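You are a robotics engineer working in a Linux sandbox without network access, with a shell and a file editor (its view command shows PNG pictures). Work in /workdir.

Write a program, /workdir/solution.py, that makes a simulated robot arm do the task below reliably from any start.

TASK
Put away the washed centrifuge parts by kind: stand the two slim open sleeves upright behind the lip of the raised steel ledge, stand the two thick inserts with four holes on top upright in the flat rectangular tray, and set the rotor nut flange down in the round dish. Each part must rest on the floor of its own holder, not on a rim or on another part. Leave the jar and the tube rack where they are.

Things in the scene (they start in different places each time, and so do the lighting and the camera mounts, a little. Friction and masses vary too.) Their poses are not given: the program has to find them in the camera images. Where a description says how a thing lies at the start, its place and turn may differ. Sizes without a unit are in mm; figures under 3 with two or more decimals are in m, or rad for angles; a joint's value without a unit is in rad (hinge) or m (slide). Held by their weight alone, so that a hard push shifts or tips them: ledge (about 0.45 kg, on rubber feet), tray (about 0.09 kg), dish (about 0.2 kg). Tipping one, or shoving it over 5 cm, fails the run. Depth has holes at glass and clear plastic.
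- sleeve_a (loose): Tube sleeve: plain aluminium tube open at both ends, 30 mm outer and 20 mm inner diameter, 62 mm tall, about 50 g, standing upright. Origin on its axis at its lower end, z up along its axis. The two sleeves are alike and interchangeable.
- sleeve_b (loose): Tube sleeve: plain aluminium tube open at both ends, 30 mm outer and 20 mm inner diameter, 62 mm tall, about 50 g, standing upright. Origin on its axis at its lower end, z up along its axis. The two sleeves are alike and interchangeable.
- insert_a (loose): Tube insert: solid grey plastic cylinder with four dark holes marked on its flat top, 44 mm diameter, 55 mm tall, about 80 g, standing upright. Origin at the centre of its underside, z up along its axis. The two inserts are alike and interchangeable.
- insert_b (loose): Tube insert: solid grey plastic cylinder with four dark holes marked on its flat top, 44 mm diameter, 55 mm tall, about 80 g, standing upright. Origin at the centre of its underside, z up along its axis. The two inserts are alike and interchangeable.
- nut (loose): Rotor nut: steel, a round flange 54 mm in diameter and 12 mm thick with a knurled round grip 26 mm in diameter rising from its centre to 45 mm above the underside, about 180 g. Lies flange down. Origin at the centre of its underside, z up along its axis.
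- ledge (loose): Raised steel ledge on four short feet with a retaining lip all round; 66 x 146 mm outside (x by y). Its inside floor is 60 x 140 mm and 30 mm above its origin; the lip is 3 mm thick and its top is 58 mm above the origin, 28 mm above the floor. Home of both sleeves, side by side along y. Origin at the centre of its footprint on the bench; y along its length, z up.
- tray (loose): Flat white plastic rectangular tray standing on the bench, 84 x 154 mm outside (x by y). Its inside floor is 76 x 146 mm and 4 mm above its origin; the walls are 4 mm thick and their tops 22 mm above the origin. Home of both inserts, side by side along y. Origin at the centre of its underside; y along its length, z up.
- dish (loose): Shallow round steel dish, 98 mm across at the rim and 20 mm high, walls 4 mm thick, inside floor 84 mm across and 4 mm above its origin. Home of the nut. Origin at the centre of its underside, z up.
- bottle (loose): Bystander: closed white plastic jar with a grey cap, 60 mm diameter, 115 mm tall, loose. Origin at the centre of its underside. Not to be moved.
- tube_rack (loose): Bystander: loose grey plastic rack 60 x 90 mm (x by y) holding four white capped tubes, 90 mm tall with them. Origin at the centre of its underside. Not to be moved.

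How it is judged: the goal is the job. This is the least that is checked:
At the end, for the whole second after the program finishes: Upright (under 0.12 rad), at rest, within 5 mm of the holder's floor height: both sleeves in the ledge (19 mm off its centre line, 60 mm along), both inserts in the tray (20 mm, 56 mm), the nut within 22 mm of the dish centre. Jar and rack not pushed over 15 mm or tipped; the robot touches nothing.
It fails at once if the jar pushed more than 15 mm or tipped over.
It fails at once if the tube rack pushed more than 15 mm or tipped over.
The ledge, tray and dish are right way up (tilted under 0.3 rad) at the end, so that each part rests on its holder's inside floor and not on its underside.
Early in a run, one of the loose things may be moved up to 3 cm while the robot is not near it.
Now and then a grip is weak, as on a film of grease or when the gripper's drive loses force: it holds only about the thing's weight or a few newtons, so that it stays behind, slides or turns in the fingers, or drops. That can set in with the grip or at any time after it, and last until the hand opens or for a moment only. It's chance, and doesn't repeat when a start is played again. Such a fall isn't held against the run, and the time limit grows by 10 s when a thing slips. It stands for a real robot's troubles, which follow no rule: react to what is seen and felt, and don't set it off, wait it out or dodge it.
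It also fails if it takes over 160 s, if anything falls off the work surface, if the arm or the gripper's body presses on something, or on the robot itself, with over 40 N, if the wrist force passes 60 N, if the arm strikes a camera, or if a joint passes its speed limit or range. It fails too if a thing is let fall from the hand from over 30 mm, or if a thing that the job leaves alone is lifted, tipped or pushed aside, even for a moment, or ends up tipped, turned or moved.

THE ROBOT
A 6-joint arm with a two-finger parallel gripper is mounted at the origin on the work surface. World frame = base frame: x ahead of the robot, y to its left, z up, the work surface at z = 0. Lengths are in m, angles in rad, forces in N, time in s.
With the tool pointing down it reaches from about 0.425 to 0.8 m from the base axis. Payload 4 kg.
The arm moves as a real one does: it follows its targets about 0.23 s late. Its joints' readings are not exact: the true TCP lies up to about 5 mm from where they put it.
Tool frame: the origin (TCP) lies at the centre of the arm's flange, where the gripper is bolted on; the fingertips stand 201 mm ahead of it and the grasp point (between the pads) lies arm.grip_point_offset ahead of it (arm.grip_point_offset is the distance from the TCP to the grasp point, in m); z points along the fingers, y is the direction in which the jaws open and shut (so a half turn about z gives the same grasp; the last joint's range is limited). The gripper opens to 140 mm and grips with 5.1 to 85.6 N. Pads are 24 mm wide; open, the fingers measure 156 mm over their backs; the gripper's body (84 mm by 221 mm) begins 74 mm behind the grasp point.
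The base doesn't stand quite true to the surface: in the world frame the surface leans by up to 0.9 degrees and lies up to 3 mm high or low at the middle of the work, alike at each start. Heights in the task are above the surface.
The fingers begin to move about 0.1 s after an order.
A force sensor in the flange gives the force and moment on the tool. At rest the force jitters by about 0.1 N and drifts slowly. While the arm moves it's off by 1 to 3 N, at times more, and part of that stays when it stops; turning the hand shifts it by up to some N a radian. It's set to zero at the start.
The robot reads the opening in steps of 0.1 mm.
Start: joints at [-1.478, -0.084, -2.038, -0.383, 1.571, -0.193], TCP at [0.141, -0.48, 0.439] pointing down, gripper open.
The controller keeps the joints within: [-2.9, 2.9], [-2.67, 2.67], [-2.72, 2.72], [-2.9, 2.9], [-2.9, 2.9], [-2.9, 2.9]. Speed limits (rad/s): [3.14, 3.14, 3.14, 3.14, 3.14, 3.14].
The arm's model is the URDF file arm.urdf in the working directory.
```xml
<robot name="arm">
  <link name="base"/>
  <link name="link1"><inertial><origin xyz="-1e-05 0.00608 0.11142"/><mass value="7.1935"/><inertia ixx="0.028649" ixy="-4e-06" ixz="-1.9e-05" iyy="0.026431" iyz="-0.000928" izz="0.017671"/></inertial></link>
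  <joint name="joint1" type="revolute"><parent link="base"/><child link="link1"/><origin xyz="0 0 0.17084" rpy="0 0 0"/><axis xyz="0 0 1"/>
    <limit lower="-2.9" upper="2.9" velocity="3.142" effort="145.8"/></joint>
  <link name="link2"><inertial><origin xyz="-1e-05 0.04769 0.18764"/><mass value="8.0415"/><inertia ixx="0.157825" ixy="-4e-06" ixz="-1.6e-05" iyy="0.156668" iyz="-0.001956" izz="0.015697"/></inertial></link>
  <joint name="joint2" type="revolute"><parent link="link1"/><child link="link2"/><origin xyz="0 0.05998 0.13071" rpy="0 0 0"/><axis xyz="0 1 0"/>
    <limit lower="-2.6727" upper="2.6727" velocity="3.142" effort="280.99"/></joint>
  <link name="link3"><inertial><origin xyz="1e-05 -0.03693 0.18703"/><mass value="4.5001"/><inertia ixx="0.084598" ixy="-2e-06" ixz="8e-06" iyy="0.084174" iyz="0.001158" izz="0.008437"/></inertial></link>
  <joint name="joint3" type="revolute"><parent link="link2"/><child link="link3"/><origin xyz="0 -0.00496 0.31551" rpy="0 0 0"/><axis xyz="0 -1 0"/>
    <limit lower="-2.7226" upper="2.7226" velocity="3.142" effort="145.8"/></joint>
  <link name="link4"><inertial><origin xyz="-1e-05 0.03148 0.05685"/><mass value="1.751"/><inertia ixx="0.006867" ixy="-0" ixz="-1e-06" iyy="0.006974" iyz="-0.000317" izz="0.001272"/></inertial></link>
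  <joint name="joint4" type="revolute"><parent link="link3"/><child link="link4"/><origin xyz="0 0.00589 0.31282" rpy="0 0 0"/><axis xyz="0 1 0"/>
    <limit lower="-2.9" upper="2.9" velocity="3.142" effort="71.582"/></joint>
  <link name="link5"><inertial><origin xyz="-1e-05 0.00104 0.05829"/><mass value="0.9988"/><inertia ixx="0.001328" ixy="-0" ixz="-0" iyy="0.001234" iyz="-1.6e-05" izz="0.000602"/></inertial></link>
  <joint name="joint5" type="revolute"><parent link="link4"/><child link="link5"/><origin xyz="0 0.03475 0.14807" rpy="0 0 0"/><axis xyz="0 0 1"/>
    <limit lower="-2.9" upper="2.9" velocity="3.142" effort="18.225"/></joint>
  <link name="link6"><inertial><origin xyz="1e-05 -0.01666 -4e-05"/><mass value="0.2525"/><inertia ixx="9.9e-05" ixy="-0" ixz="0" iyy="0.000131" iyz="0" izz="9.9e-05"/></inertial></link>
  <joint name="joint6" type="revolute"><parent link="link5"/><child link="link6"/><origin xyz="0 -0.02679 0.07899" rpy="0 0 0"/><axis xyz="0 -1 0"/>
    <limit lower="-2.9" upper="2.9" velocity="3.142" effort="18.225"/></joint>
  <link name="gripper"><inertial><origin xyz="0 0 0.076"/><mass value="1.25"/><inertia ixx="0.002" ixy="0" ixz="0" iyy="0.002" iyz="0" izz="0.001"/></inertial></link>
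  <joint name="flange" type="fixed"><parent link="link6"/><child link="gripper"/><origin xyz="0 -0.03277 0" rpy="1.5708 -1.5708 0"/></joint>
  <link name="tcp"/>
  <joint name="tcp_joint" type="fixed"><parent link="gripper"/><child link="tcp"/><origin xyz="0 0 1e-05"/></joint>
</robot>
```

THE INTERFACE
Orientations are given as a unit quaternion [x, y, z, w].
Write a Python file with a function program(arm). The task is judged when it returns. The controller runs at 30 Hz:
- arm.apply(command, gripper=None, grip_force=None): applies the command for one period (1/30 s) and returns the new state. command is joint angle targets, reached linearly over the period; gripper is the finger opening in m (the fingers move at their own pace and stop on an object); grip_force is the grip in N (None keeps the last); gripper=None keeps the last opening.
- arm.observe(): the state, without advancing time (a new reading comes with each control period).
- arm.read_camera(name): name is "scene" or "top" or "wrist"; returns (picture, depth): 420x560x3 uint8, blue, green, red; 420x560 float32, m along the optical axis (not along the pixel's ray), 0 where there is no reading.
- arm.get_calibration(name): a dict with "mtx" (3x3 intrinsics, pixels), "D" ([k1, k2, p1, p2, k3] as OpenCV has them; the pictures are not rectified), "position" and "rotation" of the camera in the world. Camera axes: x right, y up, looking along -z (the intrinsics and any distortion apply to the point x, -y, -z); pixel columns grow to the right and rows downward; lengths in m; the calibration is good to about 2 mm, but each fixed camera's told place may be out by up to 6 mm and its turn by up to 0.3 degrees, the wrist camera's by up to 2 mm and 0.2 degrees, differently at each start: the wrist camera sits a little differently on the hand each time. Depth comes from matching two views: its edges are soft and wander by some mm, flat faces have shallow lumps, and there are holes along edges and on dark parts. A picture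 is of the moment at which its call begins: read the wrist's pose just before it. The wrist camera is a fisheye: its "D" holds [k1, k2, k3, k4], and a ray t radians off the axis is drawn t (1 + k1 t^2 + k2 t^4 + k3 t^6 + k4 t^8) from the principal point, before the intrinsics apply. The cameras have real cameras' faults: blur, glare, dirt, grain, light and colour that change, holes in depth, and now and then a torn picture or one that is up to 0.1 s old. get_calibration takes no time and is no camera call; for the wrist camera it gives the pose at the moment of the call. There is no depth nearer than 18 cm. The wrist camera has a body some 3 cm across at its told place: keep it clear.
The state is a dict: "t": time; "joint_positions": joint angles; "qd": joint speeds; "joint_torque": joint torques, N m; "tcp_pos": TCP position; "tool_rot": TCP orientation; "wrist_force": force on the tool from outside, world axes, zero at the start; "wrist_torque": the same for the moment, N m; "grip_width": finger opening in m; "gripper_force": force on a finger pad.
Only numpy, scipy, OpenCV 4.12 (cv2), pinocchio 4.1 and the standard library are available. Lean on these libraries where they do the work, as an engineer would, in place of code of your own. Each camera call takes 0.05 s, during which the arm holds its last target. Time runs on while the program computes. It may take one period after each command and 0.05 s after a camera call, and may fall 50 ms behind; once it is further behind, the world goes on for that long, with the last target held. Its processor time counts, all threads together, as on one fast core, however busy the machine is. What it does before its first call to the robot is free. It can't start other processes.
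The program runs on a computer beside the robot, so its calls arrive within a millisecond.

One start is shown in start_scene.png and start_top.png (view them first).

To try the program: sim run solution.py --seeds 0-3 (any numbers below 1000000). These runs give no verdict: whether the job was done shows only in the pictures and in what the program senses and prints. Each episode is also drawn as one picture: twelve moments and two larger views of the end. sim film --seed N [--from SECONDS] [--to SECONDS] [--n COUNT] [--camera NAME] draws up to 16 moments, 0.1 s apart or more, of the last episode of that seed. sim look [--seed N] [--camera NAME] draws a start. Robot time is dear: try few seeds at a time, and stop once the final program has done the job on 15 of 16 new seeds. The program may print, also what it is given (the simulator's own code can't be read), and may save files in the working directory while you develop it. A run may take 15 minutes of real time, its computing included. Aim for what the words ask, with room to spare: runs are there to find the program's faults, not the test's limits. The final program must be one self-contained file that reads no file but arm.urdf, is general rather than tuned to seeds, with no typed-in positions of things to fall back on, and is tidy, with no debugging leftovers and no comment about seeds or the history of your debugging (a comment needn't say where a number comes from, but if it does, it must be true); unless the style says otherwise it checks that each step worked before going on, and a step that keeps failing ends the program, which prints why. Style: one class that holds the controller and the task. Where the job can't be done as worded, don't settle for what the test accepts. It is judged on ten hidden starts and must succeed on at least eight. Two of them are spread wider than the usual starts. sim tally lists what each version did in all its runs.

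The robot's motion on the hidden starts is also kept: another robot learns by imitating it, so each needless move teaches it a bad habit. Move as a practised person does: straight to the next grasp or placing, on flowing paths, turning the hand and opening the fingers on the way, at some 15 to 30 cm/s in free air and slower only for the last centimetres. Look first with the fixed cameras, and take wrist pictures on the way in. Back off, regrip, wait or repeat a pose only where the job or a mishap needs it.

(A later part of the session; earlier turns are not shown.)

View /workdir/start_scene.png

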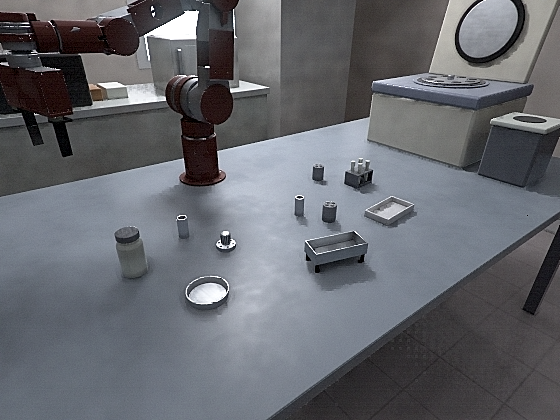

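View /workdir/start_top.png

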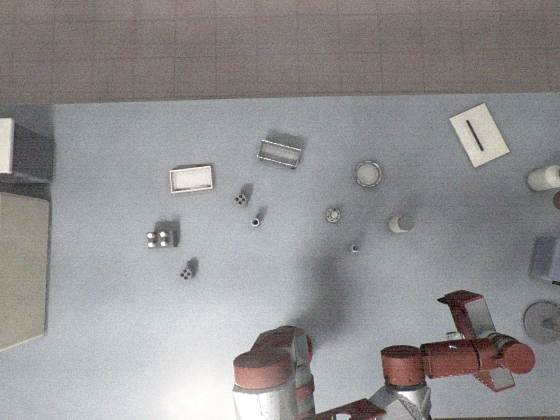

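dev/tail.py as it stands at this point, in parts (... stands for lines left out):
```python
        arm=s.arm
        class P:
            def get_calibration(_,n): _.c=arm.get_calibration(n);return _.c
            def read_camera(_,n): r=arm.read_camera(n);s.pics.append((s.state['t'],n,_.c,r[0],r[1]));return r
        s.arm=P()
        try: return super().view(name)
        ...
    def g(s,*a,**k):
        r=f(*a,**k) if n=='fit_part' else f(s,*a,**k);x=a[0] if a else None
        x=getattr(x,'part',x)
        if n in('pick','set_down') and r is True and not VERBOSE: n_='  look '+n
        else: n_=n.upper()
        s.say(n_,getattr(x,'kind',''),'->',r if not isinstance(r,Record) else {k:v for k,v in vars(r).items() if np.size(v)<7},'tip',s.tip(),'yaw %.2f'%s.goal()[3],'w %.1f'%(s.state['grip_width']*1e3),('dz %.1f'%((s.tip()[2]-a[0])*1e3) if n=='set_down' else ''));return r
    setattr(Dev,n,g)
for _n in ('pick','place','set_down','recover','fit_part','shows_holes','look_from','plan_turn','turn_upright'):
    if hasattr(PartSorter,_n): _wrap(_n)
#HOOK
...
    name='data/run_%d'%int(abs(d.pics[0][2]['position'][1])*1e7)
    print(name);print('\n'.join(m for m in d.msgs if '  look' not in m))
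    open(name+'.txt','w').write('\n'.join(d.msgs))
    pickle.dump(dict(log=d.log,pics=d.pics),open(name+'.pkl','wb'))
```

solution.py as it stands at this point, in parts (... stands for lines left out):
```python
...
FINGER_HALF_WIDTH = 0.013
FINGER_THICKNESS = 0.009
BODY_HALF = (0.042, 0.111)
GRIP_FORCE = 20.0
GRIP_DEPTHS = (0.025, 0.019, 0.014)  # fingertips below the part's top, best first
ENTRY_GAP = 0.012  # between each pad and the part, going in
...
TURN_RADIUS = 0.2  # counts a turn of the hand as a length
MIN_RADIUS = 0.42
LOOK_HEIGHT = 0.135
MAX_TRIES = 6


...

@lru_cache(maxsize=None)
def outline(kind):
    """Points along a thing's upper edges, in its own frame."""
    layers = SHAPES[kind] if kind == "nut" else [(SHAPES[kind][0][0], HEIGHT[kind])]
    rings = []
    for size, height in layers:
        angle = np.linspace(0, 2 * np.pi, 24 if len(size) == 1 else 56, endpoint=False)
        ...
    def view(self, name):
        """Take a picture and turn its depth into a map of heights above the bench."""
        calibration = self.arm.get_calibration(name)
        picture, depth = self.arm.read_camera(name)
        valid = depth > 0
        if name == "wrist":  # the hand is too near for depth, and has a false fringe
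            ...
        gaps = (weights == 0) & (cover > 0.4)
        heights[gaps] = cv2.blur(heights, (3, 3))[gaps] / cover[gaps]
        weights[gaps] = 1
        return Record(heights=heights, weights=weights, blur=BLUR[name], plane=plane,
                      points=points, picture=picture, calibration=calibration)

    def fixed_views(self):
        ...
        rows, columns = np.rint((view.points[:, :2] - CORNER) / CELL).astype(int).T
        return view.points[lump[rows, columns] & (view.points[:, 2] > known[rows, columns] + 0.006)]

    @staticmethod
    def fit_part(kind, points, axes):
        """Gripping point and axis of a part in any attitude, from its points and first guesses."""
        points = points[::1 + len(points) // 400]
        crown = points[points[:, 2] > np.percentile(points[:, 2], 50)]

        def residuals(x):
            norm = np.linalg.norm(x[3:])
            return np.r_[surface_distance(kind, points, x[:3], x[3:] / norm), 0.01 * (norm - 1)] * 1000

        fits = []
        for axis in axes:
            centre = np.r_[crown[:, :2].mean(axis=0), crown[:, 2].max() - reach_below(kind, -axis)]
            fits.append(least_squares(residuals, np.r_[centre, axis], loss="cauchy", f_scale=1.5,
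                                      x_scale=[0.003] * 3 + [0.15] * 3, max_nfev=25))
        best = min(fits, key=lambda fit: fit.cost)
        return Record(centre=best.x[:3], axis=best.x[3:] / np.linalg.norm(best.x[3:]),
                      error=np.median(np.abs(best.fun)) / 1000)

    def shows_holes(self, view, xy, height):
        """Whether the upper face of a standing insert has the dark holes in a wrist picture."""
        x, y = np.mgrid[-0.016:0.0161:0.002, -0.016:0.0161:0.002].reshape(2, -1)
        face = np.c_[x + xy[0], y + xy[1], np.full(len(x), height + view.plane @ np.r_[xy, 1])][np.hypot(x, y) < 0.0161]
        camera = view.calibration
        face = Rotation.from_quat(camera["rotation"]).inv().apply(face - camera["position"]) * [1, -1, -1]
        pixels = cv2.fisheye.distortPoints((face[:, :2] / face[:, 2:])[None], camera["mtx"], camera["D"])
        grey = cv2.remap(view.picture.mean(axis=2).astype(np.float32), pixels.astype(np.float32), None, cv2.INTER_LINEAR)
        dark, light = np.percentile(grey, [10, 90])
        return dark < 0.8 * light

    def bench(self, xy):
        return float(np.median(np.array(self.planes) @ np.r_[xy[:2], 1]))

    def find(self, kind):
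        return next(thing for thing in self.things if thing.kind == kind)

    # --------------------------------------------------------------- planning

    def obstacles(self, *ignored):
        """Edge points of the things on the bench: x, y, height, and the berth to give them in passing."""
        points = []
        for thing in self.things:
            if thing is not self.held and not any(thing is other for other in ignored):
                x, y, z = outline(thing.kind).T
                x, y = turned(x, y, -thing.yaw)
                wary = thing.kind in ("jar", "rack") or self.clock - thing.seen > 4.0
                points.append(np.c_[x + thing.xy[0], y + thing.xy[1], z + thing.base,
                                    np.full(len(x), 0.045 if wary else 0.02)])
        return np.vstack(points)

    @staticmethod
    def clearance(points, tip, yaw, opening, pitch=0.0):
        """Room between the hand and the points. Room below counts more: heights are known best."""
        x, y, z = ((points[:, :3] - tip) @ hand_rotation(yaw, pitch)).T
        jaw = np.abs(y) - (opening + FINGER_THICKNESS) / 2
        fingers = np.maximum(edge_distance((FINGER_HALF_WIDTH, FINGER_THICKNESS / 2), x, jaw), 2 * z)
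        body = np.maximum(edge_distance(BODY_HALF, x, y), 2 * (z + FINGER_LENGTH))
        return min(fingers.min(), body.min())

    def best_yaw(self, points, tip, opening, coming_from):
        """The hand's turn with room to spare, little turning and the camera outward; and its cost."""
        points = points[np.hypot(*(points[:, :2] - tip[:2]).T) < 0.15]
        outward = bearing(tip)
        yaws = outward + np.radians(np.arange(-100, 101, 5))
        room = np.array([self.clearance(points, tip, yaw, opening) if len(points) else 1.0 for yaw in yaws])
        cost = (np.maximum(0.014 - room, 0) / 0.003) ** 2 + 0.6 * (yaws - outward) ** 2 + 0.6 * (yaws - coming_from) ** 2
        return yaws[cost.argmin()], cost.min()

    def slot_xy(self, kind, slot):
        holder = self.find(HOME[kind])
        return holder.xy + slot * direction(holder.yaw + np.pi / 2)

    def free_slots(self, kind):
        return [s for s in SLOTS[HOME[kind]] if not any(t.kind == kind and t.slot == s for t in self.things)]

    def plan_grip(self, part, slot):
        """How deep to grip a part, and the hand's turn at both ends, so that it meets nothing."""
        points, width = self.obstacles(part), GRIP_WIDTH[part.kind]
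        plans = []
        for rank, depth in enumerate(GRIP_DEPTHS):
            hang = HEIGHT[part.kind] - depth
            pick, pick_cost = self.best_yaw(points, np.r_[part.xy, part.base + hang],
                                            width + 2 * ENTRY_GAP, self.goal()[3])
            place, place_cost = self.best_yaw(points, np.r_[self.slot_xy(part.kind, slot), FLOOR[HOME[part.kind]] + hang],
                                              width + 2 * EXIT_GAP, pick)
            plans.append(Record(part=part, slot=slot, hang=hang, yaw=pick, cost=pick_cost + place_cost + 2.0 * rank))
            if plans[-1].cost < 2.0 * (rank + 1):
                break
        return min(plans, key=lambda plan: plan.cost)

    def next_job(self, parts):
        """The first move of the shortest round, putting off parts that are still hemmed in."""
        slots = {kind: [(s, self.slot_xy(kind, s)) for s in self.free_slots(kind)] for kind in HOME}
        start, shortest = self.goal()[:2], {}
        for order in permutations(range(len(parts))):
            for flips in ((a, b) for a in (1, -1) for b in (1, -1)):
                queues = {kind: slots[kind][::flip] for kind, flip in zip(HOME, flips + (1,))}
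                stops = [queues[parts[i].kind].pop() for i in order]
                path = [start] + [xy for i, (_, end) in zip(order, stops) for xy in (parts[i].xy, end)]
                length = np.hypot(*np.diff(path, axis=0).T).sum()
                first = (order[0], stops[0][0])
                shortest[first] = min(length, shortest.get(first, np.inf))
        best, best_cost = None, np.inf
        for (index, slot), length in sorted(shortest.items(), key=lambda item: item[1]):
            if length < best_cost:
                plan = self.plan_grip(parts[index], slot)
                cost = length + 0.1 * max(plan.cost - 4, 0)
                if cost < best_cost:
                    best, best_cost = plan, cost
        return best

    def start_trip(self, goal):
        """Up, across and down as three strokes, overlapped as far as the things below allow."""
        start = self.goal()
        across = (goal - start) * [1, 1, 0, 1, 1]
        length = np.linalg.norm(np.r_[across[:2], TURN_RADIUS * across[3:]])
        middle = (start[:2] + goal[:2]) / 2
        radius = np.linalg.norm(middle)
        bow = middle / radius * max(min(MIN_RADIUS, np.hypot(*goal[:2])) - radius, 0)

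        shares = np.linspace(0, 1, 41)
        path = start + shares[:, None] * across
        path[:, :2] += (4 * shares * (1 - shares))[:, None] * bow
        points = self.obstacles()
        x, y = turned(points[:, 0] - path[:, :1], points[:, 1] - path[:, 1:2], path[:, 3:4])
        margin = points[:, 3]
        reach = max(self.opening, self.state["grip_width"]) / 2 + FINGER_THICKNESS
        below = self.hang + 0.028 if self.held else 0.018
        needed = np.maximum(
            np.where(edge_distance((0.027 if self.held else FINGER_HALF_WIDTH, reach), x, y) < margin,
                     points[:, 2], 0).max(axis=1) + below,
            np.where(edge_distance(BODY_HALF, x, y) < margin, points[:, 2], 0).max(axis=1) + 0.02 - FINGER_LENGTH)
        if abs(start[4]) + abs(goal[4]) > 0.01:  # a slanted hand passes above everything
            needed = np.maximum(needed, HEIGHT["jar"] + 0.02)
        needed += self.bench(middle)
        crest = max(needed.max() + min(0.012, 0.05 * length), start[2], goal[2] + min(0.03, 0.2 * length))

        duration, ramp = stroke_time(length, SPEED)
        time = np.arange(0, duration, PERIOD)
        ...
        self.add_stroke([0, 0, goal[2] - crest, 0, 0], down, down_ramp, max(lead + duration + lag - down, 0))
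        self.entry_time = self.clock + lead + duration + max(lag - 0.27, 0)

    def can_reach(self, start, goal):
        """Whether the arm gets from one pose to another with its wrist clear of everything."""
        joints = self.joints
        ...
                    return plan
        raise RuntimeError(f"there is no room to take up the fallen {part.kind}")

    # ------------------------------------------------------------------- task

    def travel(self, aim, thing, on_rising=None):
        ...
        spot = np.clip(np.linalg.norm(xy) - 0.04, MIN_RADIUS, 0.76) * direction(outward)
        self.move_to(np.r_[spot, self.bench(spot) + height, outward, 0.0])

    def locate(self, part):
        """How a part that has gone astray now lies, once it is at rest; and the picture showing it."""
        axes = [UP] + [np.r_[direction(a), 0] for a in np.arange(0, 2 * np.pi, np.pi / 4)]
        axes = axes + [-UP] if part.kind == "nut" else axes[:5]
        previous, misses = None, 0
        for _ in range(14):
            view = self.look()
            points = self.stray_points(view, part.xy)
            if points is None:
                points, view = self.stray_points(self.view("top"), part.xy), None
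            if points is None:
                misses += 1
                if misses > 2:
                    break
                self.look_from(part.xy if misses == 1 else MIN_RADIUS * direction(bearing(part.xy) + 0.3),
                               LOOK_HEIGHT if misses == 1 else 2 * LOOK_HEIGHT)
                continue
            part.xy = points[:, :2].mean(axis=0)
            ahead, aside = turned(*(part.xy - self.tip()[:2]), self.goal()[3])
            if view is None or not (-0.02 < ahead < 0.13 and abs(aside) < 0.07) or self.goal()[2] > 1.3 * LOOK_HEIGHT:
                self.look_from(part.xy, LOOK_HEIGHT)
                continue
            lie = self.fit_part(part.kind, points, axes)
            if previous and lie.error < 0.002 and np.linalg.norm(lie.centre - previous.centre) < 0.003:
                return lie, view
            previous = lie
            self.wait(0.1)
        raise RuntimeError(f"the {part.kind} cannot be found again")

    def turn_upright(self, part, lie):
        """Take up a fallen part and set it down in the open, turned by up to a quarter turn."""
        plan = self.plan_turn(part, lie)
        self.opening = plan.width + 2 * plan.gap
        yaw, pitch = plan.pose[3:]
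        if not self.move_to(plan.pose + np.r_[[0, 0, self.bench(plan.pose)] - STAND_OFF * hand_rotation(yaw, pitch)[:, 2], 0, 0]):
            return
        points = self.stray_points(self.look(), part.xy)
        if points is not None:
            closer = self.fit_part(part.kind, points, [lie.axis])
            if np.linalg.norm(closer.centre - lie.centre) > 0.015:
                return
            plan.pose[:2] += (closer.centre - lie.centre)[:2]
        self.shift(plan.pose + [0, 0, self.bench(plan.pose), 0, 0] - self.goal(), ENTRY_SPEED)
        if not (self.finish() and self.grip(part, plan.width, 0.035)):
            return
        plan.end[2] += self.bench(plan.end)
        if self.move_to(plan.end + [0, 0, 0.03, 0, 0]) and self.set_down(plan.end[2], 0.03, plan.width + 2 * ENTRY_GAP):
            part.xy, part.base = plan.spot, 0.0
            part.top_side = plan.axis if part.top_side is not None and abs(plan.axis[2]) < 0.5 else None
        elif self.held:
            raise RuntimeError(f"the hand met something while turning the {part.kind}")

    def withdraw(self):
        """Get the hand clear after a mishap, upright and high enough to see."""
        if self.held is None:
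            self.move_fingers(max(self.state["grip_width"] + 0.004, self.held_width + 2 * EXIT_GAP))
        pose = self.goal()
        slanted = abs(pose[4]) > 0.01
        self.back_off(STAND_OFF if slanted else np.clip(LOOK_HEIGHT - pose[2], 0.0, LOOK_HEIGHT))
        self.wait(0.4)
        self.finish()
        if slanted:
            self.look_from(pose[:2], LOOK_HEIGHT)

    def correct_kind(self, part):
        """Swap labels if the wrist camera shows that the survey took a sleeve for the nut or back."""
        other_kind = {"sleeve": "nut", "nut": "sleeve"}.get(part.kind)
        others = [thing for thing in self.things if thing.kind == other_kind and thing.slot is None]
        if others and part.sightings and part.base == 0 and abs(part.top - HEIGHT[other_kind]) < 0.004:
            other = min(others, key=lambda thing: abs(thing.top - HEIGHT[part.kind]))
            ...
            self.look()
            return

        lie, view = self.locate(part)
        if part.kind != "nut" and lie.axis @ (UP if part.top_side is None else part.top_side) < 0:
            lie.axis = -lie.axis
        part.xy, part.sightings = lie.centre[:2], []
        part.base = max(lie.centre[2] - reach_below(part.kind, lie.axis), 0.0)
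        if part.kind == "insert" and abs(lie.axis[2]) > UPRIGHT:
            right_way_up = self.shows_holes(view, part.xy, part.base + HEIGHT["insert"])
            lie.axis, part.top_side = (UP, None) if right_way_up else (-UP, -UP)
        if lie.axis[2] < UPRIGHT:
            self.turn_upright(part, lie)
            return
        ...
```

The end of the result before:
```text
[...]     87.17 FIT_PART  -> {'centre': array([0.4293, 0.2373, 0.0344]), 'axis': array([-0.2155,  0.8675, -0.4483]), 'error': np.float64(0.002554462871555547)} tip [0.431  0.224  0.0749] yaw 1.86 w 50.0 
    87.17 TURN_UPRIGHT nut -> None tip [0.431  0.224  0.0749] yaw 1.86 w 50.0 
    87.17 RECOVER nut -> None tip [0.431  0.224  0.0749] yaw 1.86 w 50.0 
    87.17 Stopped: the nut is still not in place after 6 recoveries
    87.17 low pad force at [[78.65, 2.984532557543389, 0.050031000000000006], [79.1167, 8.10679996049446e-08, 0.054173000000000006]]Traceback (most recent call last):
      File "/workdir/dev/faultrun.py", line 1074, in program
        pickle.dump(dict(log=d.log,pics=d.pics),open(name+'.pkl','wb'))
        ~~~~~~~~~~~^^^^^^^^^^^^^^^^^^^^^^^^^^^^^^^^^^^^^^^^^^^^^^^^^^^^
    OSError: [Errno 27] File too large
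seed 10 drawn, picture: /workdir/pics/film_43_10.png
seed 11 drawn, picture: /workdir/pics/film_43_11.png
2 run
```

```bash
cd /workdir; cat > dev/wp.py <<'E'
import pickle,sys,numpy as np,cv2
d=pickle.load(open(sys.argv[1],'rb'));out=[]
for t in map(float,sys.argv[2:]):
    p=min((p for p in d['pics'] if p[1]=='wrist'),key=lambda p:abs(p[0]-t));out.append(cv2.resize(p[3][130:260,200:340],None,fx=3.5,fy=3.5,interpolation=cv2.INTER_CUBIC))
cv2.imwrite('dev/b.png',np.hstack(out))
E
python3 dev/wp.py data/run_153551.pkl 18.1 20.7 30.1; grep -n "" solution.py | sed -n 1,5p; grep -c '^$' solution.py
```

View /workdir/dev/b.png

```bash
cd /workdir; sim film --seed 11 --from 3.8 --to 17 --n 16
```

```text
1:"""Put the washed centrifuge parts away: sleeves in the ledge, inserts in the tray, nut in the dish.
2:
3:Things are found by matching their known top-view shapes against height maps made from depth:
4:first with the two fixed cameras, then again and again with the wrist camera on the way in.
5:Motion is a sum of overlapping smooth strokes, so that a new sighting bends the path without a stop.
129
```

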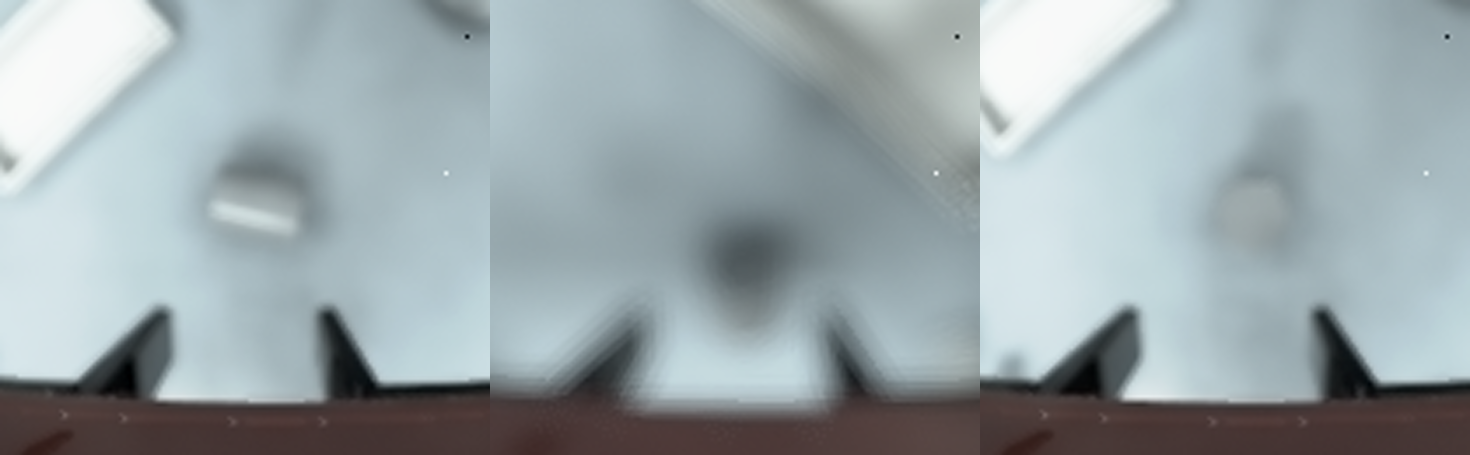

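```text
picture: /workdir/pics/part_0_11.png
```

View /workdir/pics/part_0_11.png

```bash
cd /workdir; cat > dev/t3.py <<'E'
import sys,re;sys.path.insert(0,'.')
from solution import *
import pickle,glob
def meas(cal,im,c,n,R=0.012):
    a=np.linspace(0,2*np.pi,32,endpoint=False);u=np.cross(n,[1,0,0.]);u/=np.linalg.norm(u);v=np.cross(n,u)
    f=c+R*(np.cos(a)[:,None]*u+np.sin(a)[:,None]*v)
    f=Rotation.from_quat(cal['rotation']).inv().apply(f-cal['position'])*[1,-1,-1]
    px=cv2.fisheye.distortPoints((f[:,:2]/f[:,2:])[None],cal['mtx'],cal['D'])
    g=cv2.remap(im.mean(2).astype(np.float32),px.astype(np.float32),None,cv2.INTER_LINEAR)[0]
    return 2*abs(np.fft.rfft(g)[4])/g.sum()
for f in sorted(glob.glob('data/run*.txt')):
    try:d=pickle.load(open(f[:-3]+'pkl','rb'))
    except Exception: continue
    out=[]
    for l in open(f):
        if '  look' not in l or 'v=' not in l: continue
        t=float(l.split()[0]);v=float(re.search('v=(\S+)',l)[1])
        if v>.06: continue
        p=min((p for p in d['pics'] if p[1]=='wrist'),key=lambda p:abs(p[0]-t))
        for x,y,h in re.findall(r'ins (-?\d+),(-?\d+) h(\d+) s1.0',l):
            c=np.array([int(x)/1e3,int(y)/1e3,.057])
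            if np.linalg.norm(c[:2]-p[2]['position'][:2])<.12: out.append([round(meas(p[2],p[3],c,UP,R),2) for R in (.009,.012,.015)])
    print(f,np.array(out).tolist())
d=pickle.load(open('data/run_153551.pkl','rb'))
for p in d['pics']:
    if p[0]>29:print([meas(p[2],p[3],np.array([.4727+e,-.2985,.057]),UP) for e in (-.003,0,.003)])
    if 20.5<p[0]<21:n=np.array([.68,.733,0]);print('end',meas(p[2],p[3],np.array([.4951,-.317,.023])+.0275*n,n))
E
python3 dev/t3.py
```

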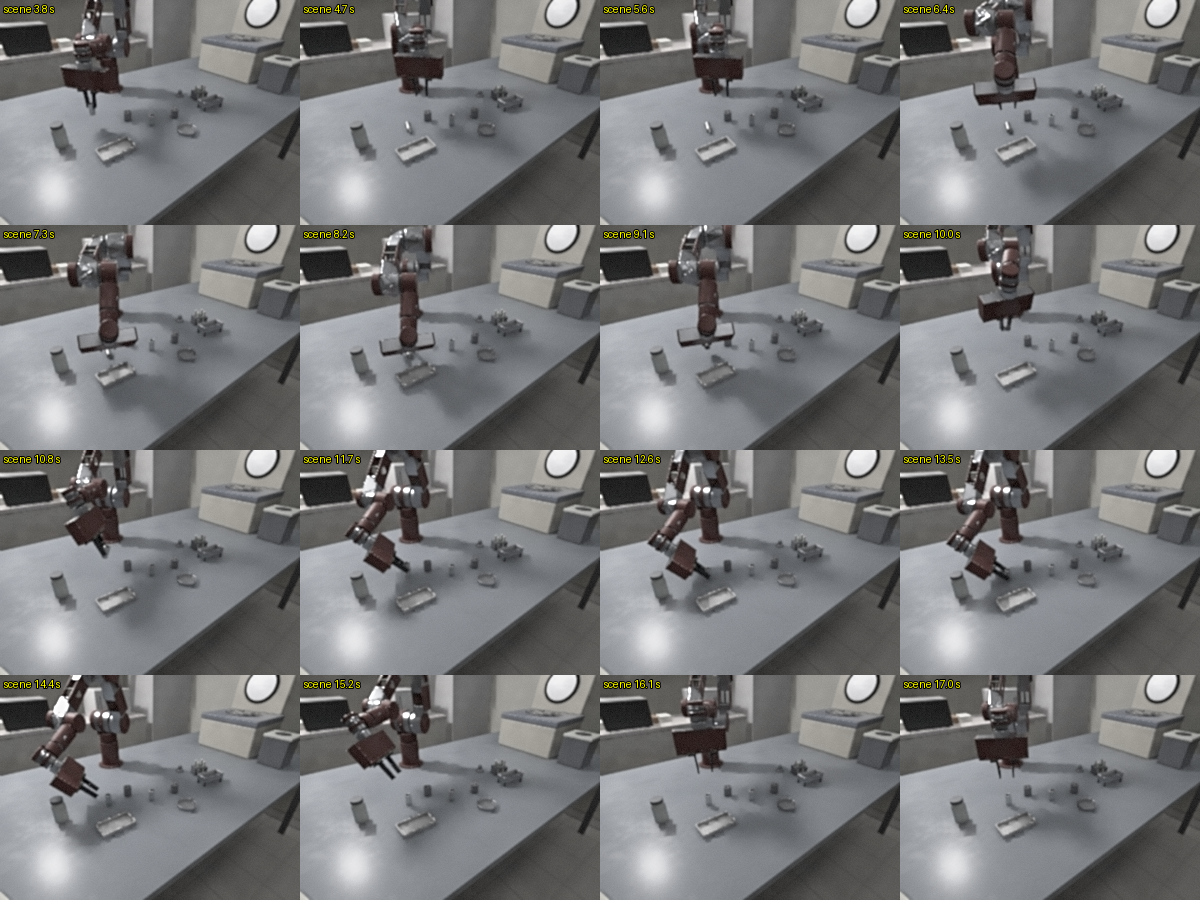

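```text
data/run_113032.txt [[0.10999999940395355, 0.1899999976158142, 0.14000000059604645], [0.05000000074505806, 0.07000000029802322, 0.05999999865889549], [0.07999999821186066, 0.10999999940395355, 0.10000000149011612]]
data/run_153551.txt [[0.009999999776482582, 0.019999999552965164, 0.029999999329447746], [0.019999999552965164, 0.029999999329447746, 0.029999999329447746], [0.029999999329447746, 0.03999999910593033, 0.03999999910593033], [0.029999999329447746, 0.03999999910593033, 0.03999999910593033], [0.029999999329447746, 0.03999999910593033, 0.029999999329447746], [0.029999999329447746, 0.03999999910593033, 0.029999999329447746]]
data/run_162987.txt [[0.05000000074505806, 0.09000000357627869, 0.05000000074505806], [0.029999999329447746, 0.05000000074505806, 0.03999999910593033], [0.09000000357627869, 0.12999999523162842, 0.07999999821186066], [0.07999999821186066, 0.15000000596046448, 0.09000000357627869], [0.09000000357627869, 0.17000000178813934, 0.12999999523162842], [0.07999999821186066, 0.11999999731779099, 0.09000000357627869]]
data/run_187604.txt [[0.20999999344348907, 0.3100000023841858, 0.23999999463558197], [0.1599999964237213, 0.23999999463558197, 0.1899999976158142], [0.15000000596046448, 0.23999999463558197, 0.20000000298023224]]
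data/run_54922.txt [[0.20000000298023224, 0.3199999928474426, 0.23000000417232513], [0.17000000178813934, 0.27000001072883606, 0.20999999344348907], [0.17000000178813934, 0.27000001072883606, 0.2199999988079071]]
data/run_56671.txt [[0.10999999940395355, 0.1599999964237213, 0.15000000596046448], [0.11999999731779099, 0.18000000715255737, 0.15000000596046448], [0.09000000357627869, 0.1599999964237213, 0.12999999523162842], [0.15000000596046448, 0.23000000417232513, 0.1899999976158142], [0.09000000357627869, 0.15000000596046448, 0.12999999523162842], [0.11999999731779099, 0.23000000417232513, 0.18000000715255737], [0.11999999731779099, 0.20999999344348907, 0.17000000178813934], [0.11999999731779099, 0.2199999988079071, 0.18000000715255737]]
data/run_61508.txt [[0.20000000298023224, 0.3100000023841858, 0.25999999046325684], [0.20999999344348907, 0.3100000023841858, 0.23999999463558197]]
end 0.0039221165
[np.float32(0.0014897292), np.float32(0.0018250389), np.float32(0.003492687)]
[np.float32(0.00059263257), np.float32(0.0014529366), np.float32(0.0027800156)]
/workdir/dev/t3.py:17: SyntaxWarning: invalid escape sequence '\S'
  t=float(l.split()[0]);v=float(re.search('v=(\S+)',l)[1])
```

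```bash
cd /workdir; cat > dev/edit3.py <<'E'
s=open('solution.py').read()
def rep(a,b):
    global s
    assert s.count(a)==1,(s.count(a),a)
    s=s.replace(a,b)
def between(a,b,new):
    global s
    i=s.index(a);j=s.index(b,i);s=s[:i]+new+s[j:]
between("    @staticmethod\n    def fit_part","    def bench(",'''    @staticmethod
    def fit_part(kind, points, axes):
        """Gripping point and axis of a part in any attitude, from its points and guesses at the axis."""
        points = points[::1 + len(points) // 300]

        def attitude(x, centre, axis):
            return centre + 0.005 * x[:3], Rotation.from_rotvec(0.2 * x[3:]).apply(axis)

        def residuals(x, centre, axis):
            return np.r_[1000 * surface_distance(kind, points, *attitude(x, centre, axis)), 0.1 * x[3:]]

        top = np.percentile(points[:, 2], 97)
        middle = np.percentile(points[points[:, 2] > top - 0.035, :2], [3, 97], axis=0).mean(axis=0)
        inset = (SECTIONS[kind][0][2] + SECTIONS[kind][-1][3]) / 2
        guesses = [(np.r_[middle - inset * axis[:2], top - reach_below(kind, -axis)], axis) for axis in axes]
        guesses.sort(key=lambda guess: np.abs(residuals(np.zeros(6), *guess)).mean())
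        fits = [(least_squares(residuals, np.zeros(6), args=guess, loss="soft_l1", max_nfev=20), guess)
                for guess in guesses[:4]]
        fit, guess = min(fits, key=lambda item: item[0].cost)
        centre, axis = attitude(fit.x, *guess)
        return Record(centre=centre, axis=axis, error=np.median(np.abs(fit.fun)) / 1000)

    def shows_holes(self, lie, axis):
        """Whether the insert's end face in direction axis has the fourfold pattern of the holes."""
        angle = np.linspace(0, 2 * np.pi, 32, endpoint=False)
        ring = Rotation.align_vectors([axis], [UP])[0].apply(0.012 * np.c_[np.cos(angle), np.sin(angle), 0 * angle])
        ring += lie.centre + HEIGHT["insert"] / 2 * axis + self.bench(lie.centre) * UP
        for _ in range(3):
            camera = self.arm.get_calibration("wrist")
            grey = self.arm.read_camera("wrist")[0].mean(axis=2).astype(np.float32)
            rays = Rotation.from_quat(camera["rotation"]).inv().apply(ring - camera["position"]) * [1, -1, -1]
            pixels = cv2.fisheye.distortPoints((rays[:, :2] / rays[:, 2:])[None], camera["mtx"], camera["D"])
            spectrum = np.abs(np.fft.rfft(cv2.remap(grey, pixels.astype(np.float32), None, cv2.INTER_LINEAR)[0]))
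            if spectrum[4] > max(0.013 * spectrum[0], 0.7 * spectrum[3]):
                return True
            self.step()
        return False

''')
rep('''        return Record(heights=heights, weights=weights, blur=BLUR[name], plane=plane,
                      points=points, picture=picture, calibration=calibration)''','''        return Record(heights=heights, weights=weights, blur=BLUR[name], plane=plane, points=points)''')
rep("picture, depth = self.arm.read_camera(name)","depth = self.arm.read_camera(name)[1]")
rep('''    layers = SHAPES[kind] if kind == "nut" else [(SHAPES[kind][0][0], HEIGHT[kind])]
''','''    tall = [(SHAPES[kind][0][0], height) for height in np.arange(HEIGHT[kind], 0.05, -0.035)]
    layers = SHAPES[kind] if kind == "nut" else tall or SHAPES[kind][:1]
''')
rep('''"""Points along a thing's upper edges, in its own frame."""''','''"""Rings of points around a thing's upper edges and walls, in its own frame."""''')
rep("        return min(fingers.min(), body.min())","""        camera = np.linalg.norm(np.c_[x, y, z] - CAMERA, axis=1) - CAMERA_RADIUS
        return min(fingers.min(), body.min(), camera.min())""")
rep("GRIP_FORCE = 20.0","CAMERA = np.array([0.067, 0.015, 0.020 - TIP])  # from the fingertips, in the hand's frame\nCAMERA_RADIUS = 0.035\nWRIST_RADIUS = 0.07\nGRIP_FORCE = 20.0")
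between("    def can_reach(","    # ------------------------------------------------------------------- task",'''    @staticmethod
    def way_in(pose):
        """Poses from high above down to the stand-off, and from there along the fingers to pose."""
        stand_off = pose - np.r_[STAND_OFF * hand_rotation(*pose[3:])[:, 2], 0, 0]
        above = np.r_[stand_off[:2], LOOK_HEIGHT + 0.02, pose[3:]]
        return np.r_[np.linspace(above, stand_off, 5), np.linspace(stand_off, pose, 5)[1:]]

    def room_on_way_in(self, points, pose, opening):
        return min(self.clearance(points, p[:3], p[3], opening, p[4]) for p in self.way_in(pose))

    def can_reach(self, points, *poses):
        """Whether the arm gets to each of the poses in turn, its elbow bent and its wrist clear."""
        joints, last = self.joints, self.goal()
        for way in map(self.way_in, poses):
            for pose in np.r_[np.linspace(last, way[0], 8), way[2::2]]:
                joints = self.solve(pose, joints)
                if joints is None or not 0.5 < abs(joints[2]) < 2.55:
                    return False
                wrist = np.linspace(self.data.oMi[4].translation, self.data.oMi[6].translation, 5)
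                room = np.linalg.norm(points[:, None, :3] - wrist, axis=2).min()
                if min(room, wrist[:, 2].min() - 0.05) < WRIST_RADIUS:
                    return False
            last = way[0]
        return True

    def fallen_grips(self, kind, centre, tops, points):
        """Grips with room on a fallen part whose top is to be one of the given ends, best first.

        The hand slants towards the top to take the part and the other way to set it down. A grip
        from straight above does not turn it, but may get it out of a tight spot.
        """
        outward, width, options = bearing(centre), GRIP_WIDTH[kind], []
        for top in tops:
            tilt = np.arccos(np.clip(top[2], -1, 1))
            turn = tilt if tilt < 1.75 else np.pi / 2
            for heading in [bearing(top)] if tilt < 2.8 else outward + np.radians(np.arange(-90, 91, 30)):
                for share in (0.5, 0.4, 0.6):
                    options += [(top, heading, share * turn, -turn, width),
                                (top, heading + np.pi, -share * turn, turn, width)]
        top = tops[0]
        if abs(top[2]) < 0.7:
            options += [(top, bearing(top) + angle, 0.0, 0.0, width) for angle in (0, np.pi)]
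        if abs(top[2]) < 0.1:
            options += [(top, bearing(top) + angle, 0.0, 0.0, HEIGHT[kind]) for angle in (-np.pi / 2, np.pi / 2)]

        grips, ground = [], max(centre[2] - reach_below(kind, top), 0)
        for top, yaw, pitch, turn, width in options:
            yaw = outward + (yaw - outward + np.pi) % (2 * np.pi) - np.pi
            tip = centre + (TIP - self.arm.grip_point_offset) * hand_rotation(yaw, pitch)[:, 2]
            tip[2] = max(tip[2], ground + FINGER_HALF_WIDTH * abs(np.sin(pitch)) + 0.005)
            pose = np.r_[tip, yaw, pitch]
            room, gap = max((min(self.room_on_way_in(points, pose, width + 2 * gap), gap), gap)
                            for gap in (ENTRY_GAP, 0.008, 0.005))
            if room > 0.001 and abs(yaw - outward) < 2.6:
                cost = 0.2 * abs(yaw - outward) + abs(pitch + turn / 2) + 0.3 * (pitch < 0) + 2.5 * (turn == 0)
                grips.append(Record(top=top, pose=pose, turn=turn, width=width, gap=gap, cost=cost - 300 * room))
        return sorted(grips, key=lambda grip: grip.cost)

    def plan_turn(self, part, lie):
        """A grip on a fallen part, with a free spot at which to set it down nearer to upright."""
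        points = self.obstacles(part)
        either_end = part.kind != "nut" and part.top_side is None and lie.axis[2] < 0.3
        spots = [radius * direction(angle) for radius in np.arange(0.48, 0.69, 0.04)
                 for angle in np.arange(-0.7, 0.71, 0.07)]
        landings = [(spot, bearing(spot) + k * np.pi / 6) for spot in spots for k in range(-4, 5)
                    if np.hypot(*(points[:, :2] - spot).T).min() > 0.06]
        for plan in self.fallen_grips(part.kind, lie.centre, [lie.axis, -lie.axis][:1 + either_end], points):
            if not self.can_reach(points, plan.pose):
                continue
            taken, pitch = hand_rotation(*plan.pose[3:]), plan.pose[4] + plan.turn
            landings.sort(key=lambda end: np.linalg.norm(end[0] - lie.centre[:2]) + 0.1 * abs(end[1] - plan.pose[3]))
            for spot, yaw in landings[:300]:
                change = hand_rotation(yaw, pitch) @ taken.T
                plan.spot, plan.new_top = spot, change @ plan.top
                centre = np.r_[spot, reach_below(part.kind, plan.new_top)]
                plan.end = np.r_[centre + change @ (plan.pose[:3] - lie.centre), yaw, pitch]
                poses = [plan.end]
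                if plan.new_top[2] < 0.7:  # it will still be lying, so the next grip needs room too
                    side = (bearing(plan.new_top) - bearing(spot) + np.pi) % (2 * np.pi) - np.pi
                    if abs(side) > 1.9:
                        continue
                    poses.append(np.r_[spot, 0.012, bearing(spot) + side, np.pi / 4])
                if (all(self.room_on_way_in(points, pose, plan.width + 2 * ENTRY_GAP) > 0.015 for pose in poses)
                        and self.can_reach(points, plan.pose, *poses)):
                    return plan
        raise RuntimeError(f"there is no room to take up the fallen {part.kind}")

''')
between("    def locate(","    def withdraw(",'''    def locate(self, part):
        """Find a part that has gone astray, and tell how it lies once it is at rest."""
        tilts, sweep = ((0.8, 1.97), 2 * np.pi) if part.kind == "nut" else ((0.5, -0.5, np.pi / 2), np.pi)
        axes = [UP, -UP][:1 + (part.kind == "nut")]
        axes += [np.r_[np.sin(tilt) * direction(angle), np.cos(tilt)]
                 for tilt in tilts for angle in np.arange(0, sweep, np.pi / 8)]
        previous, misses = None, 0
        for _ in range(16):
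            points = self.stray_points(self.look(), part.xy)
            from_wrist = points is not None
            if not from_wrist:
                points = self.stray_points(self.view("top"), part.xy)
            if points is None:  # hidden by the arm: look where it fell, then from further back
                misses += 1
                if misses == 1:
                    self.look_from(part.xy, LOOK_HEIGHT)
                elif misses < 4:
                    self.look_from(MIN_RADIUS * direction(bearing(part.xy) + 0.4 * (-1) ** misses), 2 * LOOK_HEIGHT)
                else:
                    break
                continue
            part.xy = points[:, :2].mean(axis=0)
            ahead, aside = turned(*(part.xy - self.tip()[:2]), self.goal()[3])
            if not (from_wrist and -0.015 < ahead < 0.15 and abs(aside) < 0.09 and self.goal()[2] < 1.4 * LOOK_HEIGHT):
                self.look_from(part.xy, LOOK_HEIGHT)
                continue
            lie = self.fit_part(part.kind, points, axes)
            if lie.error < 0.0013:
                if previous and np.linalg.norm(lie.centre - previous.centre) < 0.003:
                    return lie
                previous = lie
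            self.wait(0.1)
        raise RuntimeError(f"the {part.kind} cannot be found again")

    def turn_upright(self, part, lie):
        """Take up a fallen part and set it down in the open, turned by up to a quarter turn."""
        plan = self.plan_turn(part, lie)
        self.opening = plan.width + 2 * plan.gap
        plan.pose[2] += self.bench(plan.pose)
        if not self.move_to(self.way_in(plan.pose)[4]):
            return
        points = self.stray_points(self.look(), part.xy)
        closer = self.fit_part(part.kind, points, [lie.axis]) if points is not None else None
        if closer and closer.error < 0.0013:
            if np.linalg.norm(closer.centre - lie.centre) > 0.015:
                return
            plan.pose[:2] += (closer.centre - lie.centre)[:2]
            lie = closer
        if part.kind == "insert" and part.top_side is None and plan.turn and lie.axis[2] < 0.3:
            if not self.shows_holes(lie, plan.top):
                part.top_side = -plan.top
                return
        self.shift(plan.pose - self.goal(), ENTRY_SPEED)
        if not (self.finish() and self.grip(part, plan.width, 0.035)):
            return
        known, part.top_side = part.top_side is not None, None
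        plan.end[2] += self.bench(plan.end)
        self.start_trip(plan.end + [0, 0, 0.03, 0, 0])
        while self.clock < self.entry_time and not self.in_trouble():
            self.step()
        if self.held and self.strokes and self.set_down(plan.end[2], 0.03, plan.width + 2 * ENTRY_GAP):
            part.xy, part.base = plan.spot, 0.0
            if known and plan.new_top[2] < 0.7:
                part.top_side = plan.new_top
        elif self.held:
            raise RuntimeError(f"the hand met something while turning the {part.kind}")

''')
rep("lie, view = self.locate(part)","lie = self.locate(part)")
rep('''            right_way_up = self.shows_holes(view, part.xy, part.base + HEIGHT["insert"])
            lie.axis, part.top_side = (UP, None) if right_way_up else (-UP, -UP)
''','''            lie.axis, part.top_side = (UP, None) if self.shows_holes(lie, UP) else (-UP, -UP)
''')
rep("MAX_TRIES = 6","MAX_TRIES = 8")
open('solution.py','w').write(s)
t=open('dev/tail.py').read()
t=t.replace("r[0],r[1]))","r[0][60:300].copy(),r[1].astype(np.float16)))").replace("pics=d.pics","pics=d.pics[:70]")
t=t.replace("{k:v for k,v in vars(r).items() if np.size(v)<7}","' '.join('%s=%s'%(k,np.round(v,4 if k=='error' else 3)) for k,v in vars(r).items())")
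t=t.replace("'place','set_down','recover',","'place','set_down','locate',").replace("n in('pick','set_down') and r is True and","(n=='fit_part' or n in('pick','set_down') and r is True) and")
open('dev/tail.py','w').write(t)
E
python3 dev/edit3.py; cat > dev/t4.py <<'E'
import sys,time;sys.path.insert(0,'.')
from solution import *
import pickle
d=pickle.load(open('data/run_153551.pkl','rb'))
class Fake:
    def __init__(s):s.p={n:next(p for p in d['pics'] if p[1]==n) for n in BLUR}
    def observe(s):return d['log'][0][0]
    def get_calibration(s,n):return s.p[n][2]
    def read_camera(s,n):return s.p[n][3:]
a=Fake();P=PartSorter(a);P.survey();part=P.things[4];part.astray=True
axes=[UP]+[np.r_[np.sin(t)*direction(x),np.cos(t)] for t in (.5,-.5,np.pi/2) for x in np.arange(0,np.pi,np.pi/8)]
for p in d['pics']:
    if p[1]=='wrist' and p[0]>7:
        a.p['wrist']=p;pts=P.stray_points(P.view('wrist'),np.array([.49,-.31]));t=time.time();l=P.fit_part('insert',pts,axes);print(round(p[0],1),len(pts),l.centre.round(4),l.axis.round(2),round(l.error*1e3,2),round(time.time()-t,3))
E
python3 dev/t4.py
```

```text
7.3 507 [ 0.496  -0.3143  0.0209] [ 0.68  0.73 -0.02] 0.6 0.027
7.5 529 [ 0.495  -0.3152  0.0209] [ 0.67  0.75 -0.  ] 0.63 0.02
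7.7 526 [ 0.4955 -0.3147  0.021 ] [ 0.67  0.74 -0.  ] 0.55 0.019
7.9 517 [ 0.4955 -0.3148  0.0209] [ 0.67  0.74 -0.01] 0.61 0.018
8.1 529 [ 0.4966 -0.3133  0.021 ] [ 0.68  0.74 -0.02] 0.6 0.02
8.3 533 [ 0.4954 -0.3148  0.021 ] [ 0.67  0.74 -0.01] 0.55 0.019
8.5 520 [ 0.4951 -0.315   0.021 ] [ 0.68  0.73 -0.  ] 0.56 0.02
8.7 536 [ 0.497  -0.3131  0.021 ] [ 0.67  0.74 -0.01] 0.54 0.024
8.9 546 [ 0.4953 -0.315   0.021 ] [ 0.68  0.74 -0.01] 0.59 0.018
9.1 518 [ 0.4959 -0.3141  0.0209] [ 0.67  0.74 -0.01] 0.57 0.021
9.3 522 [ 0.4954 -0.315   0.0209] [ 0.67  0.74 -0.  ] 0.55 0.019
9.6 522 [ 0.4954 -0.3146  0.021 ] [ 0.68  0.74 -0.02] 0.54 0.018
9.8 558 [ 0.4965 -0.3142  0.0207] [ 0.68  0.73 -0.01] 0.59 0.024
10.0 659 [ 0.4958 -0.3151  0.0209] [ 0.7   0.72 -0.  ] 0.54 0.022
10.2 751 [ 0.4954 -0.3159  0.0208] [ 0.68  0.73 -0.01] 0.45 0.024
10.4 781 [ 0.4961 -0.3148  0.0208] [ 0.69  0.72 -0.01] 0.53 0.023
10.6 771 [ 0.4956 -0.3154  0.0208] [ 0.68  0.73 -0.01] 0.49 0.024
10.8 786 [ 0.4957 -0.3153  0.0208] [ 0.68  0.73 -0.  ] 0.58 0.02
12.0 512 [ 0.497  -0.3129  0.021 ] [ 0.69  0.73 -0.  ] 0.57 0.022
12.1 526 [ 0.4951 -0.3153  0.021 ] [ 0.68  0.73 -0.01] 0.59 0.021
12.3 507 [ 0.4956 -0.3142  0.0209] [0.68 0.73 0.  ] 0.58 0.02
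12.5 519 [ 0.4956 -0.3144  0.021 ] [ 0.67  0.74 -0.  ] 0.61 0.024
12.7 517 [ 0.4955 -0.3145  0.021 ] [ 0.69  0.72 -0.01] 0.62 0.021
14.0 773 [ 0.4957 -0.3151  0.0208] [ 0.7   0.72 -0.02] 0.51 0.021
18.0 546 [ 0.4957 -0.3145  0.0211] [0.66 0.75 0.02] 0.6 0.021
18.1 548 [ 0.4955 -0.3145  0.021 ] [0.66 0.75 0.01] 0.49 0.02
20.7 643 [ 0.4973 -0.3095  0.0156] [-0.34  0.33 -0.88] 1.35 0.036
30.0 391 [ 0.4714 -0.2985  0.0271] [0.01 0.   1.  ] 0.68 0.023
30.2 401 [ 0.4725 -0.2979  0.0272] [ 0.   -0.01  1.  ] 0.53 0.028
```

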